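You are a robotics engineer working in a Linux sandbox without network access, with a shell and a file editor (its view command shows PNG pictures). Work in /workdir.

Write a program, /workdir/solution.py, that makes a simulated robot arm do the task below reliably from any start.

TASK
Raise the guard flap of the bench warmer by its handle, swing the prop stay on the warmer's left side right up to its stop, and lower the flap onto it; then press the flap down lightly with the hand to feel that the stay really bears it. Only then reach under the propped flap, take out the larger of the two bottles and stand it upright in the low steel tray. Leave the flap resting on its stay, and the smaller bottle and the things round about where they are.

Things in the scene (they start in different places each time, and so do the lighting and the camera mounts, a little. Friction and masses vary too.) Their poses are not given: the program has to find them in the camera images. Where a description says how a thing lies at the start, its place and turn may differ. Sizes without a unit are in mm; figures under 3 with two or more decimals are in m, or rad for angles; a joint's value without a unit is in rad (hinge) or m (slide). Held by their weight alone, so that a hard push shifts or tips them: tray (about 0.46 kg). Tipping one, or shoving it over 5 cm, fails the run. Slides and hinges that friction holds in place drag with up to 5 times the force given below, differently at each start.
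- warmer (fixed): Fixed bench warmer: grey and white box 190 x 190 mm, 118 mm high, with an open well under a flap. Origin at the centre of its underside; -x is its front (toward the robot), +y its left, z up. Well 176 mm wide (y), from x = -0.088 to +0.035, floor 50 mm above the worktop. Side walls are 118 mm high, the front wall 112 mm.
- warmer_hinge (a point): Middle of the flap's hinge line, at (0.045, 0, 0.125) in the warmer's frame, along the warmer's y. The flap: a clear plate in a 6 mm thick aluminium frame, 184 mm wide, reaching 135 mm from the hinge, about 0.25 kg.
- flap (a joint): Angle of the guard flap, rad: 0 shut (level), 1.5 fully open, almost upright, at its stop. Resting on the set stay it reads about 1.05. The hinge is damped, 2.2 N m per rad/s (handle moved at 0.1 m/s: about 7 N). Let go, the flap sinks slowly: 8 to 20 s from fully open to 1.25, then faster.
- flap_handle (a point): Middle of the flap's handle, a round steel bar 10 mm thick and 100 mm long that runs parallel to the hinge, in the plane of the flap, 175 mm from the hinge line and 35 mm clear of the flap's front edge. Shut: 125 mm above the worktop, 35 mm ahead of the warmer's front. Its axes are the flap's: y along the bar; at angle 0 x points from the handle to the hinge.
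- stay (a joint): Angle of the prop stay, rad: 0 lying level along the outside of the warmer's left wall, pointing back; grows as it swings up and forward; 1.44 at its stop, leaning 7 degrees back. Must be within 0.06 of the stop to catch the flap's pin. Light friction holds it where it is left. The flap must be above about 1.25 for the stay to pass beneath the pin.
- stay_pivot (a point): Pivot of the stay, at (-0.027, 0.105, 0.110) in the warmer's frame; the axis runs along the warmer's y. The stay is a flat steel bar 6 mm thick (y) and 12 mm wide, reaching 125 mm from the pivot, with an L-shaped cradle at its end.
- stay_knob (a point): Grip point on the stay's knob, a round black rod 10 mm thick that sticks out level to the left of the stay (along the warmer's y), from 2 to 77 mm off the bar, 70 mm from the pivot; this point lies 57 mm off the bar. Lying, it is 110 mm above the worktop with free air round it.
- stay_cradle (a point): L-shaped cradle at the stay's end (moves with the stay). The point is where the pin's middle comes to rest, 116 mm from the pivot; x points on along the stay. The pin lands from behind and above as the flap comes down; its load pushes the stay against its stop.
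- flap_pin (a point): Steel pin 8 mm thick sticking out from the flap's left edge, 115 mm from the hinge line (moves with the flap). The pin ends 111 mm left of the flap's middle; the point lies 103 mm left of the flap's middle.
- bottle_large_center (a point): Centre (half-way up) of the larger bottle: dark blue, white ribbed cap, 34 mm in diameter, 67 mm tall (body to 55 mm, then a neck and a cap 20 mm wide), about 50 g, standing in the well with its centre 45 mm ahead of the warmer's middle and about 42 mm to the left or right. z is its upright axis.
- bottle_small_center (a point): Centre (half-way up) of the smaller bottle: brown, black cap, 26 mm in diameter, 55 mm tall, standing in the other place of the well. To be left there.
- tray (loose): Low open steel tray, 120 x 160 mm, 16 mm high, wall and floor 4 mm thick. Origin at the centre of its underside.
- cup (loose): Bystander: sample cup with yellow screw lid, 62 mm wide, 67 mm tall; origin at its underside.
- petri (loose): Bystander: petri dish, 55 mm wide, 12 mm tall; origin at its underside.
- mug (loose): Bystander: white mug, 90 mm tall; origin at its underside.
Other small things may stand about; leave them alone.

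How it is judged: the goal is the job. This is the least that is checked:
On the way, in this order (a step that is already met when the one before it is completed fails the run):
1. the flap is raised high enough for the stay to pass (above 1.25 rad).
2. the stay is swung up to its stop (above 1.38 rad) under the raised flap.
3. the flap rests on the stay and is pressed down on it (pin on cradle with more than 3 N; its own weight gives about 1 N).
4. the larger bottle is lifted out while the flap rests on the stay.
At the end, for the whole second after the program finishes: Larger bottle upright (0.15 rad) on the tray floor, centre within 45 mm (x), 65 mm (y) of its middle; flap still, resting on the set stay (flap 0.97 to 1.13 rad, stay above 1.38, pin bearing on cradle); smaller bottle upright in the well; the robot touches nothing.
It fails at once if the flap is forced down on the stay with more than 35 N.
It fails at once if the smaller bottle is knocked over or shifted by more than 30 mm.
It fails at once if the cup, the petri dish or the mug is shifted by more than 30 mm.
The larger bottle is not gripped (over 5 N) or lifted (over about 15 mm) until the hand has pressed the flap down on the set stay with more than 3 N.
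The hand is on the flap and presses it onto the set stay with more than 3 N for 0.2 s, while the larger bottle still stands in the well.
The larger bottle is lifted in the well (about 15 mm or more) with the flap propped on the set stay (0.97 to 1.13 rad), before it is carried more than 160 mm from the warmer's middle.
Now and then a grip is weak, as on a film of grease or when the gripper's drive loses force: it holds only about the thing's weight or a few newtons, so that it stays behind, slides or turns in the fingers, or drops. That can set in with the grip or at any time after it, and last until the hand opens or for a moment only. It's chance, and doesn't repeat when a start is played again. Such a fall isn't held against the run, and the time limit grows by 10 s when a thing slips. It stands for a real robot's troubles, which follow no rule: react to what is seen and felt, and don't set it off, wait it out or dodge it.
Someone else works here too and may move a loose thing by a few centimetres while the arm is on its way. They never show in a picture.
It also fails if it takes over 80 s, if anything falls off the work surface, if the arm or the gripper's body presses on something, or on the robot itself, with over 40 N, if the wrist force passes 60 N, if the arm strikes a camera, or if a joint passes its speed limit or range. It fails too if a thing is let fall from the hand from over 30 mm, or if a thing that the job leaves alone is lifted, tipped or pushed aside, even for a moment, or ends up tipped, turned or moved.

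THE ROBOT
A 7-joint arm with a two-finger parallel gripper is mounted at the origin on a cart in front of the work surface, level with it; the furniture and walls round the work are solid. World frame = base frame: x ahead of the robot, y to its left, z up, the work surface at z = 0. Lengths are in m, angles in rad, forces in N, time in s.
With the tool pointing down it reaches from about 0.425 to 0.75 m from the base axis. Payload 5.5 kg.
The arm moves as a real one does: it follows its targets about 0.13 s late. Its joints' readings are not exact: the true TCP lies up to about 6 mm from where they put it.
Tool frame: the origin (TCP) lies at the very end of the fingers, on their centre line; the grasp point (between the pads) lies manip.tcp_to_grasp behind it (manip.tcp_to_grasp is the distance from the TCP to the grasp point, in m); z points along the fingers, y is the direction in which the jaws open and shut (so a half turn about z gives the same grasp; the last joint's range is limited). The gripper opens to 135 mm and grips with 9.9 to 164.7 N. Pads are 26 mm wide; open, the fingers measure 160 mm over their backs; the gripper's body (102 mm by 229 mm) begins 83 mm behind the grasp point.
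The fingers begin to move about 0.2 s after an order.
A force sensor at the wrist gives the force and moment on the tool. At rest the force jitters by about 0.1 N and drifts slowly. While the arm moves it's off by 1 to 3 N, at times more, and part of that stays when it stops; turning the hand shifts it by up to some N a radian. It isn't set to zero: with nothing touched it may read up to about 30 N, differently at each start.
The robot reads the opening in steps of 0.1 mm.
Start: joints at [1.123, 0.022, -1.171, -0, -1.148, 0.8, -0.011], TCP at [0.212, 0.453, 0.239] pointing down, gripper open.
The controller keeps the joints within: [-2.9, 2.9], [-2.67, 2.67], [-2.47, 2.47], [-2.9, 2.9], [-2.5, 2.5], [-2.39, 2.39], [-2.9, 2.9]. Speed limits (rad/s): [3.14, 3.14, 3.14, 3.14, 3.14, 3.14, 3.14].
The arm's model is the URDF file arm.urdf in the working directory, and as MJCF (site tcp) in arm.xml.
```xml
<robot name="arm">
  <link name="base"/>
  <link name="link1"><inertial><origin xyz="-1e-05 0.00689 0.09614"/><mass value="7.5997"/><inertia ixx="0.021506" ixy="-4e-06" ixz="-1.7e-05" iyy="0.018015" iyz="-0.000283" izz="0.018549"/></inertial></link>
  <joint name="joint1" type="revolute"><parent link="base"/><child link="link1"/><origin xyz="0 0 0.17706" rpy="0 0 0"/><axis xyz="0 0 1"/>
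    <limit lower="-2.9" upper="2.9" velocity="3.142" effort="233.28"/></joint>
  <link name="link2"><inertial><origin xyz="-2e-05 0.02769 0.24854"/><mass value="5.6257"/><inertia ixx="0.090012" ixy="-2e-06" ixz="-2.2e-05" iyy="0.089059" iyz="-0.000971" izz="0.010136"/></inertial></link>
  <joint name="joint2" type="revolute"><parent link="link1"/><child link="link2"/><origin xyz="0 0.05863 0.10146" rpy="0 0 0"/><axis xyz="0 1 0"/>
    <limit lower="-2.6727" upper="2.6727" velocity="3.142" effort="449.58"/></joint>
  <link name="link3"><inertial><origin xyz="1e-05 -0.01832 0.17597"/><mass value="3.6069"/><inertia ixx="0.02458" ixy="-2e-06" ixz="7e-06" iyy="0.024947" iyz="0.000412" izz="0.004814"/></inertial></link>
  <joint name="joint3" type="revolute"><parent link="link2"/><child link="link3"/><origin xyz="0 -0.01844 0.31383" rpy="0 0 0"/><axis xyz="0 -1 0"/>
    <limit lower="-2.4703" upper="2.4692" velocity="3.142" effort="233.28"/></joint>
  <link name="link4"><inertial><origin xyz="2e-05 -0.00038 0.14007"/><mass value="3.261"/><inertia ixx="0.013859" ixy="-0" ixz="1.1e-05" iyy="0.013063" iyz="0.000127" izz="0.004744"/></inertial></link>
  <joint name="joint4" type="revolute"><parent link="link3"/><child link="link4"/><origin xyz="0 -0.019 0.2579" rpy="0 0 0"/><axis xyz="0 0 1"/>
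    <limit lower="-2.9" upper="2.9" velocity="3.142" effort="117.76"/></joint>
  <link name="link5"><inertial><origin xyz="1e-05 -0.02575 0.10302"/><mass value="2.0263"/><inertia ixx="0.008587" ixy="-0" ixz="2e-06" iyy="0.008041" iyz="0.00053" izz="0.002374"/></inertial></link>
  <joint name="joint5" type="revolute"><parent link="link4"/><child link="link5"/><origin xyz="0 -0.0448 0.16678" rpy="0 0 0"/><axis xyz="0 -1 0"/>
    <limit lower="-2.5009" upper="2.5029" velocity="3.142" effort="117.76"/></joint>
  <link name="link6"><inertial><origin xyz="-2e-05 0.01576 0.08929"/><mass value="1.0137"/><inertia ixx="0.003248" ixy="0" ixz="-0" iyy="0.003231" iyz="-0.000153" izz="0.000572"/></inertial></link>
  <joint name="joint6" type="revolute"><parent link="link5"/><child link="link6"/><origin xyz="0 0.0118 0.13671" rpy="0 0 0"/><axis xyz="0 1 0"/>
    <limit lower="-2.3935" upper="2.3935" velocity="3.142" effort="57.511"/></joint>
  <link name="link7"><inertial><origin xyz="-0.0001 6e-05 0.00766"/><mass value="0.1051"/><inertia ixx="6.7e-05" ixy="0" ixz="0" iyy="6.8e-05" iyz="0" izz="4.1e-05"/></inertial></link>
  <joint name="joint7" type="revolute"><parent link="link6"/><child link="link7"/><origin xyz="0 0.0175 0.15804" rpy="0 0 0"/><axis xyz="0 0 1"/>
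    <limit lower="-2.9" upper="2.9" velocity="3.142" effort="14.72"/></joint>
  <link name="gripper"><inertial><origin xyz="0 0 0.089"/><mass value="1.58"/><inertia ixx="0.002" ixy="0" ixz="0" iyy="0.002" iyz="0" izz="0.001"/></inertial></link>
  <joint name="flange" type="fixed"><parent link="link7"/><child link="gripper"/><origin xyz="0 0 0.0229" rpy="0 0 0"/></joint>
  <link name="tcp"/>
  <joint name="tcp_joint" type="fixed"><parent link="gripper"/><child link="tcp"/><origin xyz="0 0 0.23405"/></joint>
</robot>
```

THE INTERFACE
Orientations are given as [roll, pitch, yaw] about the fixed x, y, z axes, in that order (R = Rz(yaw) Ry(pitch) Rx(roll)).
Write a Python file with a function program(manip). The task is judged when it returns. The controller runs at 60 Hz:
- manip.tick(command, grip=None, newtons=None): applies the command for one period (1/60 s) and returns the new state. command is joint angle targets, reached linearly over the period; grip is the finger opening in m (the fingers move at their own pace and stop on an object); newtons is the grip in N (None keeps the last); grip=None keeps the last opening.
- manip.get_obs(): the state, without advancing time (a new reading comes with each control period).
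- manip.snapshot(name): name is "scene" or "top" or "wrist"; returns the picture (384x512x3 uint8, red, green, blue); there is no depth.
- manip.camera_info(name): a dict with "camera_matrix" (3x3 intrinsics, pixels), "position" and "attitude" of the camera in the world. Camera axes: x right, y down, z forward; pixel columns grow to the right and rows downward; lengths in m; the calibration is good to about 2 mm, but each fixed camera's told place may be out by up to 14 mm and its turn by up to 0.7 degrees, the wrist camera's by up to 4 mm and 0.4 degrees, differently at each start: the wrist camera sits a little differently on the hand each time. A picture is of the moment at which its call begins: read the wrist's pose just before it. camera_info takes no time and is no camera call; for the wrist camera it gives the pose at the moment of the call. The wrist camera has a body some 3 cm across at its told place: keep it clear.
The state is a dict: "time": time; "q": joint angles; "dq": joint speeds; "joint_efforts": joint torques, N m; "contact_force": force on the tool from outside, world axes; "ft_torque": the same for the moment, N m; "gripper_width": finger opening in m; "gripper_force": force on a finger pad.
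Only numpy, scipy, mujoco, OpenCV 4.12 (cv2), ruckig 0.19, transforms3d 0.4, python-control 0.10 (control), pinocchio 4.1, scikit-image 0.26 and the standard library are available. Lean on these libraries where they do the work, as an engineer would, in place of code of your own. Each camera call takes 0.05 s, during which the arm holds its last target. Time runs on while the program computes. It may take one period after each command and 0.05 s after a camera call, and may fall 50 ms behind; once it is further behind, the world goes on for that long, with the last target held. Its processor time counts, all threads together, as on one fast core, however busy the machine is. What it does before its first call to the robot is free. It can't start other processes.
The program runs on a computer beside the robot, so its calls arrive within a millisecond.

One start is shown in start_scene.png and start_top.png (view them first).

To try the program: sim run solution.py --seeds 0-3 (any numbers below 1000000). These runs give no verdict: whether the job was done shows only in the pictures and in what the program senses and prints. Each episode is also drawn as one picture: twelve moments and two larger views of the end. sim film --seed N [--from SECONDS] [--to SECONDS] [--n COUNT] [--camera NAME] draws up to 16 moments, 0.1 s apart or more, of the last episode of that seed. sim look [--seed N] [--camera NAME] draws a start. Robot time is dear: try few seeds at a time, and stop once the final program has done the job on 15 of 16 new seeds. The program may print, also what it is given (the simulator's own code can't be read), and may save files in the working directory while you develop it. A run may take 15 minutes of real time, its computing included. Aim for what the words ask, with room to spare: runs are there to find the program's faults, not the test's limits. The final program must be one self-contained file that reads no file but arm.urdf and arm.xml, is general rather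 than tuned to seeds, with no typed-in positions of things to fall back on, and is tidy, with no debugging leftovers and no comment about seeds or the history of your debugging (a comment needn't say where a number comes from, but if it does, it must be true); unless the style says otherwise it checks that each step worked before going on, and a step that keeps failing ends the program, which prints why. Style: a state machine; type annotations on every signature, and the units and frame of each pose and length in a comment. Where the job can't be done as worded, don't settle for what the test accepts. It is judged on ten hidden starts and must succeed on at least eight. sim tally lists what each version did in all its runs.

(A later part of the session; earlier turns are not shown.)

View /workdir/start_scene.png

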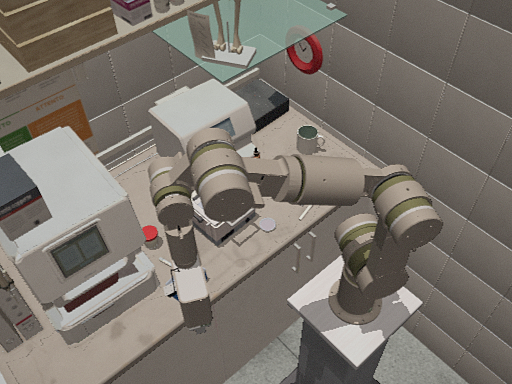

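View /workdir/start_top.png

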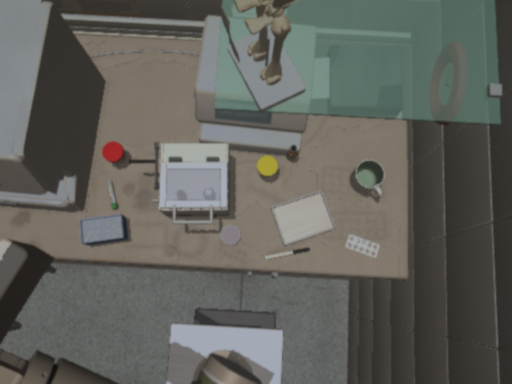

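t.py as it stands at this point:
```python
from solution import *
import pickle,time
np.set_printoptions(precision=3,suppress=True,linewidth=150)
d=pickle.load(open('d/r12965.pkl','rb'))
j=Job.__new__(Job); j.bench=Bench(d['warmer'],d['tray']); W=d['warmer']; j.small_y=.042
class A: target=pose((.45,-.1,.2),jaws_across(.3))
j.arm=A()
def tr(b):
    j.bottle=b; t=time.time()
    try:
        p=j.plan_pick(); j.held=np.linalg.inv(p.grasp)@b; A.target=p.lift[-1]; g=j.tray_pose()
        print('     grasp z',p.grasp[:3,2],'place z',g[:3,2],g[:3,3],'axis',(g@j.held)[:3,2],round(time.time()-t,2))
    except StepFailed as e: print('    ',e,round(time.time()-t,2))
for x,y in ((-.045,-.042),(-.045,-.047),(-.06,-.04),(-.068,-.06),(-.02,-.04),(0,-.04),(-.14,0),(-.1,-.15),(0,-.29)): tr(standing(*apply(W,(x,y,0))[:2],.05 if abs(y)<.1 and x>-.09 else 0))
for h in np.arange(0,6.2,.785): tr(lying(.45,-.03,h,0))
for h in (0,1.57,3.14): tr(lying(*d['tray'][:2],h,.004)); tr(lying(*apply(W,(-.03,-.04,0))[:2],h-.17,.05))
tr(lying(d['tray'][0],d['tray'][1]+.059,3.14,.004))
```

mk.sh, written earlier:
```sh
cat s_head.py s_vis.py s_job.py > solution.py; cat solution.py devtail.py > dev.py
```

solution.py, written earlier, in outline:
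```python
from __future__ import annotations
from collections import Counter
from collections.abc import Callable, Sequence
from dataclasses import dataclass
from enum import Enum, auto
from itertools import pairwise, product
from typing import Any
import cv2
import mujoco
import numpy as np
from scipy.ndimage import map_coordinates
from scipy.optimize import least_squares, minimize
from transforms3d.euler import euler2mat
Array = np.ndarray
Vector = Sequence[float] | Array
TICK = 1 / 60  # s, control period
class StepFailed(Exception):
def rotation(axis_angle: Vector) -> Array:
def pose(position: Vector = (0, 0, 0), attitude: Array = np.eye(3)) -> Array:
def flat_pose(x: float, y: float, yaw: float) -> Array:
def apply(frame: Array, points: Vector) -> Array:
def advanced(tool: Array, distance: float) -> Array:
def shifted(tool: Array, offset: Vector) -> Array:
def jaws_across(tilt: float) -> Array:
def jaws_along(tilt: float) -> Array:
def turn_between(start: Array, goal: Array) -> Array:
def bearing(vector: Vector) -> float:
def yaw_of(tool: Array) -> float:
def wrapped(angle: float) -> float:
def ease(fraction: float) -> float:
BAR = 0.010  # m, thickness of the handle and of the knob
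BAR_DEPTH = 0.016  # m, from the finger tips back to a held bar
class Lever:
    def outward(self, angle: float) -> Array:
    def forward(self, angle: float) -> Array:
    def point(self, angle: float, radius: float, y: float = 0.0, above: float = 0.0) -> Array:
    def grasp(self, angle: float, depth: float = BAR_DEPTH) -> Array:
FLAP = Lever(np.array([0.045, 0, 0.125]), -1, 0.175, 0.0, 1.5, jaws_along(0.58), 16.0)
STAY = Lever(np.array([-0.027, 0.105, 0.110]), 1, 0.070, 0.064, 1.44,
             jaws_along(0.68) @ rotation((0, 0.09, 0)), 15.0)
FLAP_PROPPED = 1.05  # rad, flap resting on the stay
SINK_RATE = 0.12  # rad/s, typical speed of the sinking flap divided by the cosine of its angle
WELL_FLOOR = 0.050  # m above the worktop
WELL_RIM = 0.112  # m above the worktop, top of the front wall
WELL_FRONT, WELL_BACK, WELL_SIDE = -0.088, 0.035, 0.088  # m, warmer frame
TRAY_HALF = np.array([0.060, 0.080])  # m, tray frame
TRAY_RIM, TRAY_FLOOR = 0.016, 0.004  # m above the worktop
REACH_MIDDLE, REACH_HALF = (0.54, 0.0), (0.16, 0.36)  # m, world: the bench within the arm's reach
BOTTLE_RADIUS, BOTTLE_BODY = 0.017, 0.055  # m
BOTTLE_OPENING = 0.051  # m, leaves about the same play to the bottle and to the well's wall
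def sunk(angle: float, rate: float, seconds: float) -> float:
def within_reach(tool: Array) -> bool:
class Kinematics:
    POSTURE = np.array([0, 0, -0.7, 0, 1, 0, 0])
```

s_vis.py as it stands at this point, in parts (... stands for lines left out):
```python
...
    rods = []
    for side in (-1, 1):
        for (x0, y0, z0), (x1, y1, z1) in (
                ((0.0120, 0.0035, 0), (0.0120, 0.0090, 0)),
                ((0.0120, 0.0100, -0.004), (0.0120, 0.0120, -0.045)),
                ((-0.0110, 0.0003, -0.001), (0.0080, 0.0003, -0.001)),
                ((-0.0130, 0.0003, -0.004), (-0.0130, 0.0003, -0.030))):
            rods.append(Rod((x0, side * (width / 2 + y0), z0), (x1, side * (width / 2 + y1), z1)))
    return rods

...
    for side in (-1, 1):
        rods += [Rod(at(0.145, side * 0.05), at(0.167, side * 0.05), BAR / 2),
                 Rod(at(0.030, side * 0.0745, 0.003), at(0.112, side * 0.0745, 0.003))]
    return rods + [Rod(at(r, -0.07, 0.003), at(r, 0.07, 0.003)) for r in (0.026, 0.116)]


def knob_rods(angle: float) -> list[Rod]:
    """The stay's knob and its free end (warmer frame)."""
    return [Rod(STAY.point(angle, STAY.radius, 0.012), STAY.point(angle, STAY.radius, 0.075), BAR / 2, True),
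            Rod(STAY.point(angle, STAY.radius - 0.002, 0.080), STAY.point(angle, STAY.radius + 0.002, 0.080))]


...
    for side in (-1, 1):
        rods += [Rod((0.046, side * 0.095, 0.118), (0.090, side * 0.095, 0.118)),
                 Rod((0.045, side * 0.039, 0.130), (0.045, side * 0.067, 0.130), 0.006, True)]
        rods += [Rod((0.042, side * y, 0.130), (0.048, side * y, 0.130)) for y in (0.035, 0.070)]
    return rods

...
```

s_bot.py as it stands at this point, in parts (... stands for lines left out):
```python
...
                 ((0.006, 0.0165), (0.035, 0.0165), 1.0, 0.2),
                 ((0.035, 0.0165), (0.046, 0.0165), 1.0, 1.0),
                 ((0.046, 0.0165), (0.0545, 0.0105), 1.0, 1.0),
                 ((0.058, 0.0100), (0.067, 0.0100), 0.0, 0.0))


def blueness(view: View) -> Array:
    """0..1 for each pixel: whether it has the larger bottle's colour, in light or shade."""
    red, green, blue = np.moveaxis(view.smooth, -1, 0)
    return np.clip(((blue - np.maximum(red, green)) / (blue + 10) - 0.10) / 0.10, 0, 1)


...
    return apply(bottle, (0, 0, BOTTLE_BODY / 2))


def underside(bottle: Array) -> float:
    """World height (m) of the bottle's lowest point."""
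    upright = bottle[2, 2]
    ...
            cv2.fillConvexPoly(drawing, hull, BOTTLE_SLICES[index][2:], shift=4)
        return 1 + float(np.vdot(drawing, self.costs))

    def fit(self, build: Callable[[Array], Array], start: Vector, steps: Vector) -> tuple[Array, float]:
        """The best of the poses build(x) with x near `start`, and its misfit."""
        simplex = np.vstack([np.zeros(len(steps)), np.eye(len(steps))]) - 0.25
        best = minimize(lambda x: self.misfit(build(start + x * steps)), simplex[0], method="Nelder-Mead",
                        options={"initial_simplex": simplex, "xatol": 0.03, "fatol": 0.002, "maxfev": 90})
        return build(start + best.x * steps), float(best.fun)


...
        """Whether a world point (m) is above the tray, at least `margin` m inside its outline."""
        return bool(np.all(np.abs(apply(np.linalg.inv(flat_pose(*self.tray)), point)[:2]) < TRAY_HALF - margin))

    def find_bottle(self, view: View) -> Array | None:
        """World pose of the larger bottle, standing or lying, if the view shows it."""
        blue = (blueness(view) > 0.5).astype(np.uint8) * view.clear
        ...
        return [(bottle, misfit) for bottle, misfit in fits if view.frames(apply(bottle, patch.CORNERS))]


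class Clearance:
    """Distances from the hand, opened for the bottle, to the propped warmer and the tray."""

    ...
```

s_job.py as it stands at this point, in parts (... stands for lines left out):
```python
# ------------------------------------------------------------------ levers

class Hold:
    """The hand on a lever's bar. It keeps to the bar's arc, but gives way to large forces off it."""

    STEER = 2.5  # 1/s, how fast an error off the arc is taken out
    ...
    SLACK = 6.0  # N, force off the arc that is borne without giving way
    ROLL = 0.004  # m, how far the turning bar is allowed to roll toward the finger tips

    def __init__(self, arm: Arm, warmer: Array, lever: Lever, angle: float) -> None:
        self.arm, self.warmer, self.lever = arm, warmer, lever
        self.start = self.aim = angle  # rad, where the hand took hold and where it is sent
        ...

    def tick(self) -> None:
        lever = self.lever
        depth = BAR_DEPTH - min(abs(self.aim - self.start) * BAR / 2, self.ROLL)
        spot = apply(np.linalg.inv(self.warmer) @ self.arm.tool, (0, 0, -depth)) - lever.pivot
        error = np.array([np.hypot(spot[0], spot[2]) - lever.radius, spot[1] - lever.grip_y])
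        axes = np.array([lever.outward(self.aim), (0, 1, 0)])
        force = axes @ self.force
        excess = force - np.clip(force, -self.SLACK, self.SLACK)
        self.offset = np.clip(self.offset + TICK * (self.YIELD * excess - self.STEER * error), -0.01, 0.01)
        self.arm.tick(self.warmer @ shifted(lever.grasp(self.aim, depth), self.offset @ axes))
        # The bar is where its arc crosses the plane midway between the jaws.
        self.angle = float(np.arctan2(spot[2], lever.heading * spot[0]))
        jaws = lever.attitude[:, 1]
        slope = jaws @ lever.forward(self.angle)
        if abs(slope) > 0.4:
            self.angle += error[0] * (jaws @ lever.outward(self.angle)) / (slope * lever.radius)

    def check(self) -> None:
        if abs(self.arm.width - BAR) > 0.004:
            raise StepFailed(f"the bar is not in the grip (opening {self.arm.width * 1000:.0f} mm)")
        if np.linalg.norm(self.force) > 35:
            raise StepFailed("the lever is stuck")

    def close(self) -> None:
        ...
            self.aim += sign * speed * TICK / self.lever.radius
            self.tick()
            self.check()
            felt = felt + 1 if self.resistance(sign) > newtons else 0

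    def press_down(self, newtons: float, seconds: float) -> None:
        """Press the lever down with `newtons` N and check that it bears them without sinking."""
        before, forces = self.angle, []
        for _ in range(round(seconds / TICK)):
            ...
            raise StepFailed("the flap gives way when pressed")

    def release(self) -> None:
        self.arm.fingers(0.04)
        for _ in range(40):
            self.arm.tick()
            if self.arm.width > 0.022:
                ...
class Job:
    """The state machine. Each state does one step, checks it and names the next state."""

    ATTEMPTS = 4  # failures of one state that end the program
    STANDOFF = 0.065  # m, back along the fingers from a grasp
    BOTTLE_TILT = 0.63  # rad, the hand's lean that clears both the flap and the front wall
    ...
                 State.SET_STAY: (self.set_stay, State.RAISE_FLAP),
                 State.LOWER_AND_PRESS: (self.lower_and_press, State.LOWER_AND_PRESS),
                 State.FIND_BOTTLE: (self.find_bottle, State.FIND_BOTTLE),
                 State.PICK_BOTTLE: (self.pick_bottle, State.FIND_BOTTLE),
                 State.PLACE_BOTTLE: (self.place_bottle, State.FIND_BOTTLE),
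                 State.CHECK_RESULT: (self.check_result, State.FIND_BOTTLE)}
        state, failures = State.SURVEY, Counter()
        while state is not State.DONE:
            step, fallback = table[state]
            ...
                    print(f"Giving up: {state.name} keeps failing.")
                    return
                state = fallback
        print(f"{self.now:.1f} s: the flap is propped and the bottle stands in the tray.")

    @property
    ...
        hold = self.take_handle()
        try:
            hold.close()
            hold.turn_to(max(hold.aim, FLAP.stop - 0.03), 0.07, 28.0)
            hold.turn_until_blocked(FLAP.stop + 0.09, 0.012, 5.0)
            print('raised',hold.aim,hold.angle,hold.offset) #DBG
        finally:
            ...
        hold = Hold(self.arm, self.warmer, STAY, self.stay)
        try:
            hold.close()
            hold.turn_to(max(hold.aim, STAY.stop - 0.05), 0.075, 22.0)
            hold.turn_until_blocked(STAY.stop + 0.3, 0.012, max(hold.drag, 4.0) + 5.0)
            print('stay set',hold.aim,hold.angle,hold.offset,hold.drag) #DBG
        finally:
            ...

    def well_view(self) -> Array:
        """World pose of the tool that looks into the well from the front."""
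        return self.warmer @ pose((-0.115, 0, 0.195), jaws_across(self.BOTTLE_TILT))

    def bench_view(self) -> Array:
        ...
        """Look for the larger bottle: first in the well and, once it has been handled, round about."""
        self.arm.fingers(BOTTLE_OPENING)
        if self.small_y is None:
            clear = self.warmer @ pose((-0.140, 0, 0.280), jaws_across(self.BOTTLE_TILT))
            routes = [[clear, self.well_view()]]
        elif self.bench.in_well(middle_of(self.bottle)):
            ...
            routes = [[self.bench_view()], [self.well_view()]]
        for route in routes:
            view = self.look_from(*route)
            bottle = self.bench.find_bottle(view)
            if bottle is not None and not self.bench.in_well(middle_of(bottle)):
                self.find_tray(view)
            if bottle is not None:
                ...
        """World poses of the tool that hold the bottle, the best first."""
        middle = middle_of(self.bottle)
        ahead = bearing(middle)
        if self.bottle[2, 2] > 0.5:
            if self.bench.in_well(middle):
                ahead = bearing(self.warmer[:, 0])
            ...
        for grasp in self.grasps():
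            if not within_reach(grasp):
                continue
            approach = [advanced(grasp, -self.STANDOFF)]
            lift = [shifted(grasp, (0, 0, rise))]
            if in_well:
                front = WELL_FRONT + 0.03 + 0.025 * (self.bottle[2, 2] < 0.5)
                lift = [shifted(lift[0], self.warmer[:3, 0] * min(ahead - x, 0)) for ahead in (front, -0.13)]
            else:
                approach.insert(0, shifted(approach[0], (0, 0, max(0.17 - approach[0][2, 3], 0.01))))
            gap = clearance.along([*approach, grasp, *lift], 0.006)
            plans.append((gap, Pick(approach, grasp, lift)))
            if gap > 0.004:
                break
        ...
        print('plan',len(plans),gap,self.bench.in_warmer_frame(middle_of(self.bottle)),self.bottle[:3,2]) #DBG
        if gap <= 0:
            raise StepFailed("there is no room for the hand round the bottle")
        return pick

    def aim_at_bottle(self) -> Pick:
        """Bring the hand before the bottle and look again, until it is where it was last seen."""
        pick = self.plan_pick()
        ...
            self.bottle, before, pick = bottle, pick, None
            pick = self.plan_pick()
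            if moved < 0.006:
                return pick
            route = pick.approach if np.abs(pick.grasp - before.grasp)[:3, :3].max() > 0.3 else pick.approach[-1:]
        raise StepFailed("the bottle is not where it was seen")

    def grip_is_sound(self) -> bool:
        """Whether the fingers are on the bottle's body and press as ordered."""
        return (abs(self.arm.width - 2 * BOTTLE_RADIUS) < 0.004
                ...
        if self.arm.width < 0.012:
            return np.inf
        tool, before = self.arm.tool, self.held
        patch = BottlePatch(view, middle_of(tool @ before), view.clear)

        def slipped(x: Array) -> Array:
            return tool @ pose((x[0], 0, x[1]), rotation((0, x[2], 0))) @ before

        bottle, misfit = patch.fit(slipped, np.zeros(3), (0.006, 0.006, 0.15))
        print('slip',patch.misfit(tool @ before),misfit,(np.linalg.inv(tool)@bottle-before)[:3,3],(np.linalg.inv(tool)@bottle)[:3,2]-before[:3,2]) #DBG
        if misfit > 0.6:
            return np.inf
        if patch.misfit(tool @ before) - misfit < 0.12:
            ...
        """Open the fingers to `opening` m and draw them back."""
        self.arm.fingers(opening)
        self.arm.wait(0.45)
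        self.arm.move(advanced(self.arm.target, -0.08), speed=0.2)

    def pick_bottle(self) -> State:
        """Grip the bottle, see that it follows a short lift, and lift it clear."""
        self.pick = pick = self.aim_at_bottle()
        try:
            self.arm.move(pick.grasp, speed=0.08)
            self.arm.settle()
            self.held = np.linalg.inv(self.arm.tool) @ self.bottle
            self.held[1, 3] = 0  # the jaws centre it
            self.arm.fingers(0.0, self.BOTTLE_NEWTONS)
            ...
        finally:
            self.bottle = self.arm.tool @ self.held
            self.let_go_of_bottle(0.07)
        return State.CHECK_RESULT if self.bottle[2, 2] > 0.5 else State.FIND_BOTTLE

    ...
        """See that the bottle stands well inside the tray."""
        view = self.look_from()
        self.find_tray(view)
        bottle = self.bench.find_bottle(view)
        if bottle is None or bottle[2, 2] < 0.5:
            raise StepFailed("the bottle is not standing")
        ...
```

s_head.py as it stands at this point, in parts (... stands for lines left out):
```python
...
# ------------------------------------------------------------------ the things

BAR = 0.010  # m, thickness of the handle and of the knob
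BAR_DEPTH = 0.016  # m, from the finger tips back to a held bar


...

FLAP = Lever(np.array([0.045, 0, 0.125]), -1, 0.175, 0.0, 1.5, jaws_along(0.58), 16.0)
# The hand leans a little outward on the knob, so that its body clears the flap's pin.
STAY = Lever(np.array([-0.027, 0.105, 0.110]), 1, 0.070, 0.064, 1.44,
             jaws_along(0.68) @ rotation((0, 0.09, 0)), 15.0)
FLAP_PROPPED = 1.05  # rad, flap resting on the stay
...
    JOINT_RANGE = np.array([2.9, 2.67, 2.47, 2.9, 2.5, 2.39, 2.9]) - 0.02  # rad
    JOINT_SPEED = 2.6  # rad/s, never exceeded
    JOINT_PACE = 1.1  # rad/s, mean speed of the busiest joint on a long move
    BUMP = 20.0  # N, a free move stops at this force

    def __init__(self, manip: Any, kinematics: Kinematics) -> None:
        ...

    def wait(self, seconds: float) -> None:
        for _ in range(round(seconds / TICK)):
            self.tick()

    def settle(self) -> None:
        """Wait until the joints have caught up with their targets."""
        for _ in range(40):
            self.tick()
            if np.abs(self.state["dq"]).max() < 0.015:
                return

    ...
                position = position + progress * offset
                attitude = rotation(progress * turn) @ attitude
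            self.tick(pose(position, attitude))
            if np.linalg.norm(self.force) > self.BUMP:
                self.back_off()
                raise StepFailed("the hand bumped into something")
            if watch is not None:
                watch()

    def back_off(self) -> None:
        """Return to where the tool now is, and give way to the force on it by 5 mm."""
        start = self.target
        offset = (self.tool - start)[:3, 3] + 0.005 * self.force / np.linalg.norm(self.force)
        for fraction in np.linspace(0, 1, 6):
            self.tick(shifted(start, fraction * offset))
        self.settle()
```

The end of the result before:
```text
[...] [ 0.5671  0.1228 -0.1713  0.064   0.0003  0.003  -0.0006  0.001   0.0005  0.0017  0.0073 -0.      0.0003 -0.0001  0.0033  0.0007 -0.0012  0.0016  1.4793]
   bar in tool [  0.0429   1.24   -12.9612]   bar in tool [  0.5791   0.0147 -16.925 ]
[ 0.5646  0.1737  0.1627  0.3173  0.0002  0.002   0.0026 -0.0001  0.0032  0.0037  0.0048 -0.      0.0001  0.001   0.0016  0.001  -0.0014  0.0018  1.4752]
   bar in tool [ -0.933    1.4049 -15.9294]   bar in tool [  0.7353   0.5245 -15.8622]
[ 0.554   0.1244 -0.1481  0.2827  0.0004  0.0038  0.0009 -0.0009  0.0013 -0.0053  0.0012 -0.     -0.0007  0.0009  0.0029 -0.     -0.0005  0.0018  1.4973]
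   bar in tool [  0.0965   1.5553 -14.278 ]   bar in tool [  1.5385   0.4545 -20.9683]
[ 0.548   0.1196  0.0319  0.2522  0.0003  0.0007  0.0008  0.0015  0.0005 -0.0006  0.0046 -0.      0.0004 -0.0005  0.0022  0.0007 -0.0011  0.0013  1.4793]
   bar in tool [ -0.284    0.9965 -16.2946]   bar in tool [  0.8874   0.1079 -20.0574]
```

```bash
cd /workdir; python - <<'E'
def sub(s,a,b):
    assert a in s,a
    return s.replace(a,b)
s=open('s_vis.py').read()
a=s.index("                ((0.0120, 0.0035");b=s.index("            rods.append(Rod((x0, side")
s=s[:a]+'''                ((0.0127, 0.0035, -0.0016), (0.0127, 0.0090, -0.0016)),
                ((0.0127, 0.0117, -0.0040), (0.0127, 0.0137, -0.0450)),
                ((-0.0110, 0.0006, -0.0010), (0.0080, 0.0006, -0.0010)),
                ((-0.0130, 0.0006, -0.0040), (-0.0130, 0.0006, -0.0300))):
'''+s[b:]
s=s.replace("0.0745","0.0747").replace("(0.026, 0.116)","(0.0255, 0.1152)").replace("for y in (0.035, 0.070)","for y in (0.0343, 0.0696)")
s=sub(s,'''    return [Rod(STAY.point(angle, STAY.radius, 0.012), STAY.point(angle, STAY.radius, 0.075), BAR / 2, True),
            Rod(STAY.point(angle, STAY.radius - 0.002, 0.080), STAY.point(angle, STAY.radius + 0.002, 0.080))]''',
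'''    def at(outward: float, y: float) -> Array:
        return STAY.point(angle, STAY.radius + outward, y)

    return [Rod(at(0, 0.012), at(0, 0.073), BAR / 2, dark=True), Rod(at(-0.002, 0.077), at(0.002, 0.077))]''')
open('s_vis.py','w').write(s)

s=open('s_bot.py').read()
s=sub(s,'''    return np.clip(((blue - np.maximum(red, green)) / (blue + 10) - 0.10) / 0.10, 0, 1)''','''    excess = (blue - np.maximum(red, green)) / (blue + 10)
    lighting = np.median(excess[view.clear > 0][::7])
    return np.clip((excess - lighting - 0.22) / 0.10, 0, 1)''')
a=s.index("    def find_bottle(");b=s.index("class Clearance")
s=s[:a]+'''    def patch(self, view: View, around: Array) -> BottlePatch:
        """The part of a view round a world point (m), less what the warmer's front wall hides."""
        clear = view.clear.copy()
        if self.in_well(around):
            wall = [(x, y, WELL_RIM + 0.002) for x, y in
                    ((WELL_FRONT + 0.002, -0.1), (WELL_FRONT + 0.002, 0.1), (-0.15, 0.1), (-0.15, -0.1))]
            cv2.fillConvexPoly(clear, view.pixels(apply(self.warmer, wall)).astype(np.int32), 0)
        return BottlePatch(view, around, clear)

    def find_bottle(self, view: View, may_lie: bool) -> Array | None:
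        """World pose of the larger bottle, if the view shows it."""
        blue = (blueness(view) > 0.5).astype(np.uint8) * view.clear
        _, _, stats, centres = cv2.connectedComponentsWithStats(cv2.dilate(blue, np.ones((9, 9))))
        fits = []
        for index in 1 + np.argsort(-stats[1:, cv2.CC_STAT_AREA])[:3]:
            ray = view.camera[:3, :3] @ np.linalg.solve(view.matrix, (*centres[index], 1))
            if stats[index, cv2.CC_STAT_AREA] > 250 and ray[2] < -0.2:
                fits += self.explain_blob(view, ray, may_lie)
        bottle, misfit = min(fits, key=lambda fit: fit[1], default=(None, np.inf))
        return bottle if misfit < WORST_MISFIT else None

    def explain_blob(self, view: View, ray: Array, may_lie: bool) -> list[tuple[Array, float]]:
        """Fitted world poses, with their misfits, for a blue blob in the world direction `ray`."""
        def at(height: float) -> Array:
            return view.camera[:3, 3] + ray * (height - view.camera[2, 3]) / ray[2]

        floor = WELL_FLOOR if self.in_well(at(WELL_RIM)) else TRAY_FLOOR * self.in_tray(at(0.02))
        upright, flat = at(floor + 0.035), at(floor + BOTTLE_RADIUS)
        if np.any(np.abs(upright[:2] - REACH_MIDDLE) > np.add(REACH_HALF, 0.07)):
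            return []
        patch = self.patch(view, upright)
        starts = [standing(*upright[:2], floor)]
        if may_lie:
            heading = min(np.arange(0, np.pi, 0.26), key=lambda a: patch.misfit(lying(*flat[:2], a, floor)))
            starts += [lying(*flat[:2], heading + turn, floor) for turn in (0, np.pi)]
        fits = [patch.fit_resting(start) for start in starts]
        print('   blob',[(round(b[2,2]),round(m,2)) for b,m in fits]) #DBG
        return [(bottle, misfit) for bottle, misfit in fits if view.frames(apply(bottle, patch.CORNERS))]


'''+s[b:]
s=sub(s,'''    def fit(self, build: Callable[[Array], Array], start: Vector, steps: Vector) -> tuple[Array, float]:
        """The best of the poses build(x) with x near `start`, and its misfit."""''','''    def fit(self, build: Callable[[Array], Array], steps: Vector) -> tuple[Array, float]:
        """The best of the world poses build(x), x within a few `steps` of zero, and its misfit."""''')
s=s.replace("build(start + x * steps)","build(x * steps)").replace("build(start + best.x * steps), float(best.fun)",'''build(best.x * steps), float(best.fun)

    def fit_resting(self, start: Array) -> tuple[Array, float]:
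        """Fit the bottle by sliding and turning it on its floor, from the world pose `start`."""
        if is_upright(start):
            return self.fit(lambda x: shifted(start, (*x, 0)), (0.006, 0.006))
        middle = middle_of(start)
        centred = shifted(start, -middle)
        return self.fit(lambda x: pose(middle + (*x[:2], 0), rotation((0, 0, x[2]))) @ centred, (0.006, 0.006, 0.25))''')
s=sub(s,'''def underside(''','''def is_upright(bottle: Array) -> bool:
    """Whether the world pose has the bottle nearer standing than lying."""
    return bool(bottle[2, 2] > 0.7)


def underside(''')
s=sub(s,'''0.0, 0.0))

''','''0.0, 0.0))
WORST_MISFIT = 0.6  # beyond this, what is seen is not the bottle

''')
open('s_bot.py','w').write(s)

s=open('s_job.py').read()
a=s.index('    """The hand on a lever');b=s.index("    def __init__(self, arm: Arm, warmer")
s=s[:a]+'''    """The hand on a lever's bar. It follows the bar's arc and gives way to forces off that arc."""

    YIELD = 0.0007  # m/s per N
    SLACK = 4.0  # N, force off the arc that is borne without giving way
    LAG = 0.15  # s, by which the hand trails its target

'''+s[b:]
a=s.index("        depth = BAR_DEPTH - min(");b=s.index("    def check(self)")
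s=s[:a]+'''        axes = np.array([lever.outward(self.aim), (0, 1, 0)])
        force = axes @ self.force
        excess = force - np.clip(force, -self.SLACK, self.SLACK)
        self.offset = np.clip(self.offset + TICK * self.YIELD * excess, -0.01, 0.01)
        # As it turns between the pads, the bar rolls toward the finger tips.
        depth = BAR_DEPTH - 0.8 * abs(self.aim - self.start) * BAR / 2
        self.arm.tick(self.warmer @ shifted(lever.grasp(self.aim, depth), self.offset @ axes))

        # The bar is where its arc crosses the plane midway between the jaws.
        x, _, z = apply(np.linalg.inv(self.warmer) @ self.arm.tool, (0, 0, -depth)) - lever.pivot
        self.angle = float(np.arctan2(z, lever.heading * x))
        jaws = lever.attitude[:, 1]
        slope = jaws @ lever.forward(self.angle)
        if abs(slope) > 0.4:
            self.angle += (np.hypot(x, z) / lever.radius - 1) * (jaws @ lever.outward(self.angle)) / slope

'''+s[b:]
s=sub(s,'''> newtons else 0
''','''> newtons else 0
        self.aim -= sign * speed * self.LAG / self.lever.radius
        self.tick()
''')
s=sub(s,"STAY.stop + 0.3, 0.012","STAY.stop + 0.3, 0.009")
s=sub(s,"STAY.stop - 0.05), 0.075","STAY.stop - 0.02), 0.07")
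s=sub(s,"FLAP.stop + 0.09, 0.012","FLAP.stop + 0.09, 0.010")
s=sub(s,"FLAP.stop - 0.03), 0.07","FLAP.stop - 0.02), 0.07")
s=sub(s,"        self.arm.fingers(0.04)\n","        self.arm.fingers(0.04, self.lever.newtons)\n")
# state machine
a=s.index("        state, failures = ");b=s.index('        print(f"{self.now:.1f} s: the flap is')
s=s[:a]+'''        state, visits = State.SURVEY, Counter()
        while state is not State.DONE:
            visits[state] += 1
            if visits[state] > self.ATTEMPTS:
                print(f"Giving up: {state.name} has been tried {self.ATTEMPTS} times.")
                return
            step, fallback = table[state]
            try:
                state = step()
            except StepFailed as failure:
                print(f"{self.now:.1f} s: {state.name} failed: {failure}.")
                state = fallback
'''+s[b:]
s=sub(s,"ATTEMPTS = 4  # failures of one state that end the program","ATTEMPTS = 6  # most times that one state is tried")
s=sub(s,"(self.pick_bottle, State.FIND_BOTTLE)","(self.pick_bottle, State.PICK_BOTTLE)")
s=sub(s,"pose((-0.115, 0, 0.195), jaws_across(self.BOTTLE_TILT))","pose((-0.120, 0, 0.245), jaws_across(0.3))")
s=sub(s,"pose((-0.140, 0, 0.280), jaws_across(self.BOTTLE_TILT))","pose((-0.125, 0, 0.300), jaws_across(0.3))")
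s=sub(s,"bottle = self.bench.find_bottle(view)\n            if bottle is not None and","bottle = self.bench.find_bottle(view, may_lie=self.small_y is not None)\n            if bottle is not None and")
s=sub(s,"bottle = self.bench.find_bottle(view)\n        if bottle is None or bottle[2, 2] < 0.5","bottle = self.bench.find_bottle(view, may_lie=True)\n        if bottle is None or not is_upright(bottle)")
s=s.replace("self.bottle[2, 2] > 0.5","is_upright(self.bottle)").replace("front = WELL_FRONT + 0.03 + 0.025 * (self.bottle[2, 2] < 0.5)","front = WELL_FRONT + (0.03 if is_upright(self.bottle) else 0.055)")
s=sub(s,'''            else:
                approach.insert(0, shifted(approach[0], (0, 0, max(0.17 - approach[0][2, 3], 0.01))))
''','''                approach.insert(0, advanced(grasp, (grasp[2, 3] - 0.17) / -grasp[2, 2]))
            else:
                approach.insert(0, shifted(approach[0], (0, 0, max(0.17 - approach[0][2, 3], 0.01))))
''')
s=sub(s,'''            approach = [advanced(grasp, -self.STANDOFF)]
''','''            approach = [advanced(grasp, -self.STANDOFF - 0.03 * (in_well and not is_upright(self.bottle)))]
''')
a=s.index("    def aim_at_bottle");b=s.index("    def grip_is_sound")
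s=s[:a]+'''    def aim_at_bottle(self) -> Pick | None:
        """Bring the hand before the bottle and look again; None if it is no longer there."""
        pick = self.plan_pick()
        for _ in range(3):
            near = np.abs(pick.approach[-1] - self.arm.target).max() < 0.04
            view = self.look_from(*(pick.approach[-1:] if near else pick.approach))
            before = self.bottle
            bottle, misfit = self.bench.patch(view, middle_of(before)).fit_resting(before)
            print('aim',misfit) #DBG
            if misfit > WORST_MISFIT:
                break
            self.bottle = bottle
            pick = self.plan_pick()
            if np.linalg.norm((bottle - before)[:3, 3]) < 0.007:
                self.arm.move(pick.approach[-1])
                return pick
        return None

'''+s[b:]
s=sub(s,'''        self.pick = pick = self.aim_at_bottle()
''','''        pick = self.aim_at_bottle()
        if pick is None:
            return State.FIND_BOTTLE
        self.pick = pick
''')
s=sub(s,'''                self.arm.move(pick.approach[-1])
                return pick''','''                return pick''')
s=sub(s,"self.arm.move(pick.grasp, speed=0.08)","self.arm.move(advanced(pick.grasp, -0.05), pick.grasp, speed=0.08, overlap=0.6)")
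s=sub(s,"patch = BottlePatch(view, middle_of(tool @ before), view.clear)","patch = self.bench.patch(view, middle_of(tool @ before))")
s=sub(s,"patch.fit(slipped, np.zeros(3), (0.006, 0.006, 0.15))","patch.fit(slipped, (0.006, 0.006, 0.1))")
s=sub(s,"if misfit > 0.6:","if misfit > WORST_MISFIT:")
s=sub(s,"advanced(self.arm.target, -0.08), speed=0.2","advanced(self.arm.target, -0.075), speed=0.2")
open('s_job.py','w').write(s)
s=open('s_head.py').read()
s=sub(s,"BAR_DEPTH = 0.016","BAR_DEPTH = 0.017")
s=sub(s,"0.070, 0.064,","0.070, 0.063,")
s=sub(s,'''            self.tick()
            if np.abs(self.state["dq"])''','''            self.tick()
            self.watch_for_bump()
            if np.abs(self.state["dq"])''')
s=sub(s,'''            if np.linalg.norm(self.force) > self.BUMP:
                self.back_off()
                raise StepFailed("the hand bumped into something")
''','''            self.watch_for_bump()
''')
s=sub(s,'''    def back_off(self) -> None:
        """Return to where the tool now is, and give way to the force on it by 5 mm."""
''','''    def watch_for_bump(self) -> None:
        """If the hand has run into something, give way by 5 mm and fail the step."""
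        if np.linalg.norm(self.force) < self.BUMP:
            return
''')
s=sub(s,'''fraction * offset))
        self.settle()''','''fraction * offset))
        self.wait(0.4)
        raise StepFailed("the hand bumped into something")''')
s=sub(s,"BUMP = 20.0","BUMP = 16.0")
open('s_head.py','w').write(s)
E
sh mk.sh; cat > t.py <<'E'
from solution import *
import pickle,time
np.set_printoptions(precision=4,suppress=True,linewidth=150)
k=Kinematics()
for n in ('r12965','r84386','r65044','r55524'):
    d=pickle.load(open(f'd/{n}.pkl','rb')); B=Bench(d['warmer'],d['tray']); print(n)
    V=[View(r[2],r[3],r[4],r[5],r[6],r[7]) for r in d['rec']]
    for i in (6,7,8):
        b=B.find_bottle(V[i],True); print(i,None if b is None else (B.in_warmer_frame(b[:3,3]),b[:3,2]))
    class A: pass
    e=Eyes.__new__(Eyes); e.arm=A(); e.arm.kinematics=k; e.told_mount=d['told']
    for st in (0,.2,.45): r=e.calibrate(V[1:4],np.r_[d['warmer'][:2,3],bearing(d['warmer'][:,0])]+(.003,.002,.01),st); print(r[0][:2,3],r[1:],(e.mount-e.told_mount)[:3,3])
    if n=='r65044':
        cv2.imwrite('m.png',np.hstack([v.image[...,::-1] for v in V[8:12]]))
E
python t.py
```

View /workdir/m.png

```text
r12965
   blob [(1, 0.49), (0, 1.5), (0, 1.59)]
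6 (array([-0.047 , -0.0389,  0.05  ]), array([0., 0., 1.]))
   blob [(1, 0.45), (0, 0.25), (0, 0.39)]
   blob [(1, 0.11), (0, 0.18), (0, 0.24)]
7 (array([-0.0433, -0.0388,  0.05  ]), array([0., 0., 1.]))
   blob [(1, 0.13), (0, 0.22), (0, 0.26)]
8 (array([-0.0429, -0.0377,  0.05  ]), array([0., 0., 1.]))
[0.567  0.1219] (0.07206817876605195, 0.8609271523178808) [ 0.0029 -0.0011  0.0011]
[0.567  0.1219] (0.07330291967666762, 0.8622516556291391) [ 0.0029 -0.0011  0.0012]
[0.567  0.1219] (0.07355776829416844, 0.8596026490066225) [ 0.0029 -0.0011  0.0011]
r84386
   blob [(1, 0.73), (0, 1.96), (0, 1.84)]
6 None
   blob [(1, 0.6), (0, 0.43), (0, 0.44)]
   blob [(1, 0.1), (0, 0.14), (0, 0.22)]
7 (array([-0.0424, -0.0432,  0.05  ]), array([0., 0., 1.]))
   blob [(1, 0.06), (0, 0.16), (0, 0.22)]
   blob [(1, 1.0), (0, 1.0), (0, 0.24)]
8 (array([-0.0424, -0.0418,  0.05  ]), array([0., 0., 1.]))
[0.5645 0.1723] (0.31363638536932653, 0.7904109589041096) [0.0022 0.0023 0.0002]
[0.5643 0.1724] (0.3156708132773463, 0.821917808219178) [0.0022 0.0023 0.0001]
[0.5642 0.1724] (0.317440992870684, 0.8328767123287671) [0.0022 0.0023 0.0001]
r65044
   blob [(1, 0.28), (0, 1.06), (0, 1.2)]
6 (array([-0.048 , -0.0426,  0.05  ]), array([0., 0., 1.]))
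   blob [(1, 0.5), (0, 0.35), (0, 0.39)]
   blob [(1, 0.08), (0, 0.16), (0, 0.24)]
7 (array([-0.0436, -0.0407,  0.05  ]), array([0., 0., 1.]))
   blob [(1, 0.11), (0, 0.2), (0, 0.27)]
8 (array([-0.0421, -0.0397,  0.05  ]), array([0., 0., 1.]))
[0.554  0.1232] (0.29003780086398073, 0.8437086092715231) [ 0.0037  0.     -0.0003]
[0.554  0.1232] (0.29309235315494586, 0.8450331125827815) [ 0.0037  0.     -0.0003]
[0.554  0.1232] (0.2957493769295018, 0.8463576158940397) [ 0.0037  0.     -0.0003]
r55524
   blob [(1, 0.25), (0, 1.02), (0, 0.97)]
6 (array([-0.0443, -0.0451,  0.05  ]), array([0., 0., 1.]))
   blob [(1, 0.46), (0, 0.23), (0, 0.25)]
   blob [(1, 0.1), (0, 0.19), (0, 0.23)]
7 (array([-0.0406, -0.0445,  0.05  ]), array([0., 0., 1.]))
   blob [(1, 0.05), (0, 0.16), (0, 0.22)]
8 (array([-0.0417, -0.0429,  0.05  ]), array([0., 0., 1.]))
[0.5479 0.1184] (0.2527506554452677, 0.8825857519788918) [0.0008 0.0003 0.0018]
[0.5479 0.1184] (0.2544455895104547, 0.8825857519788918) [0.0007 0.0002 0.0018]
[0.5478 0.1184] (0.2563983360144763, 0.8812664907651715) [0.0007 0.0002 0.0018]
```

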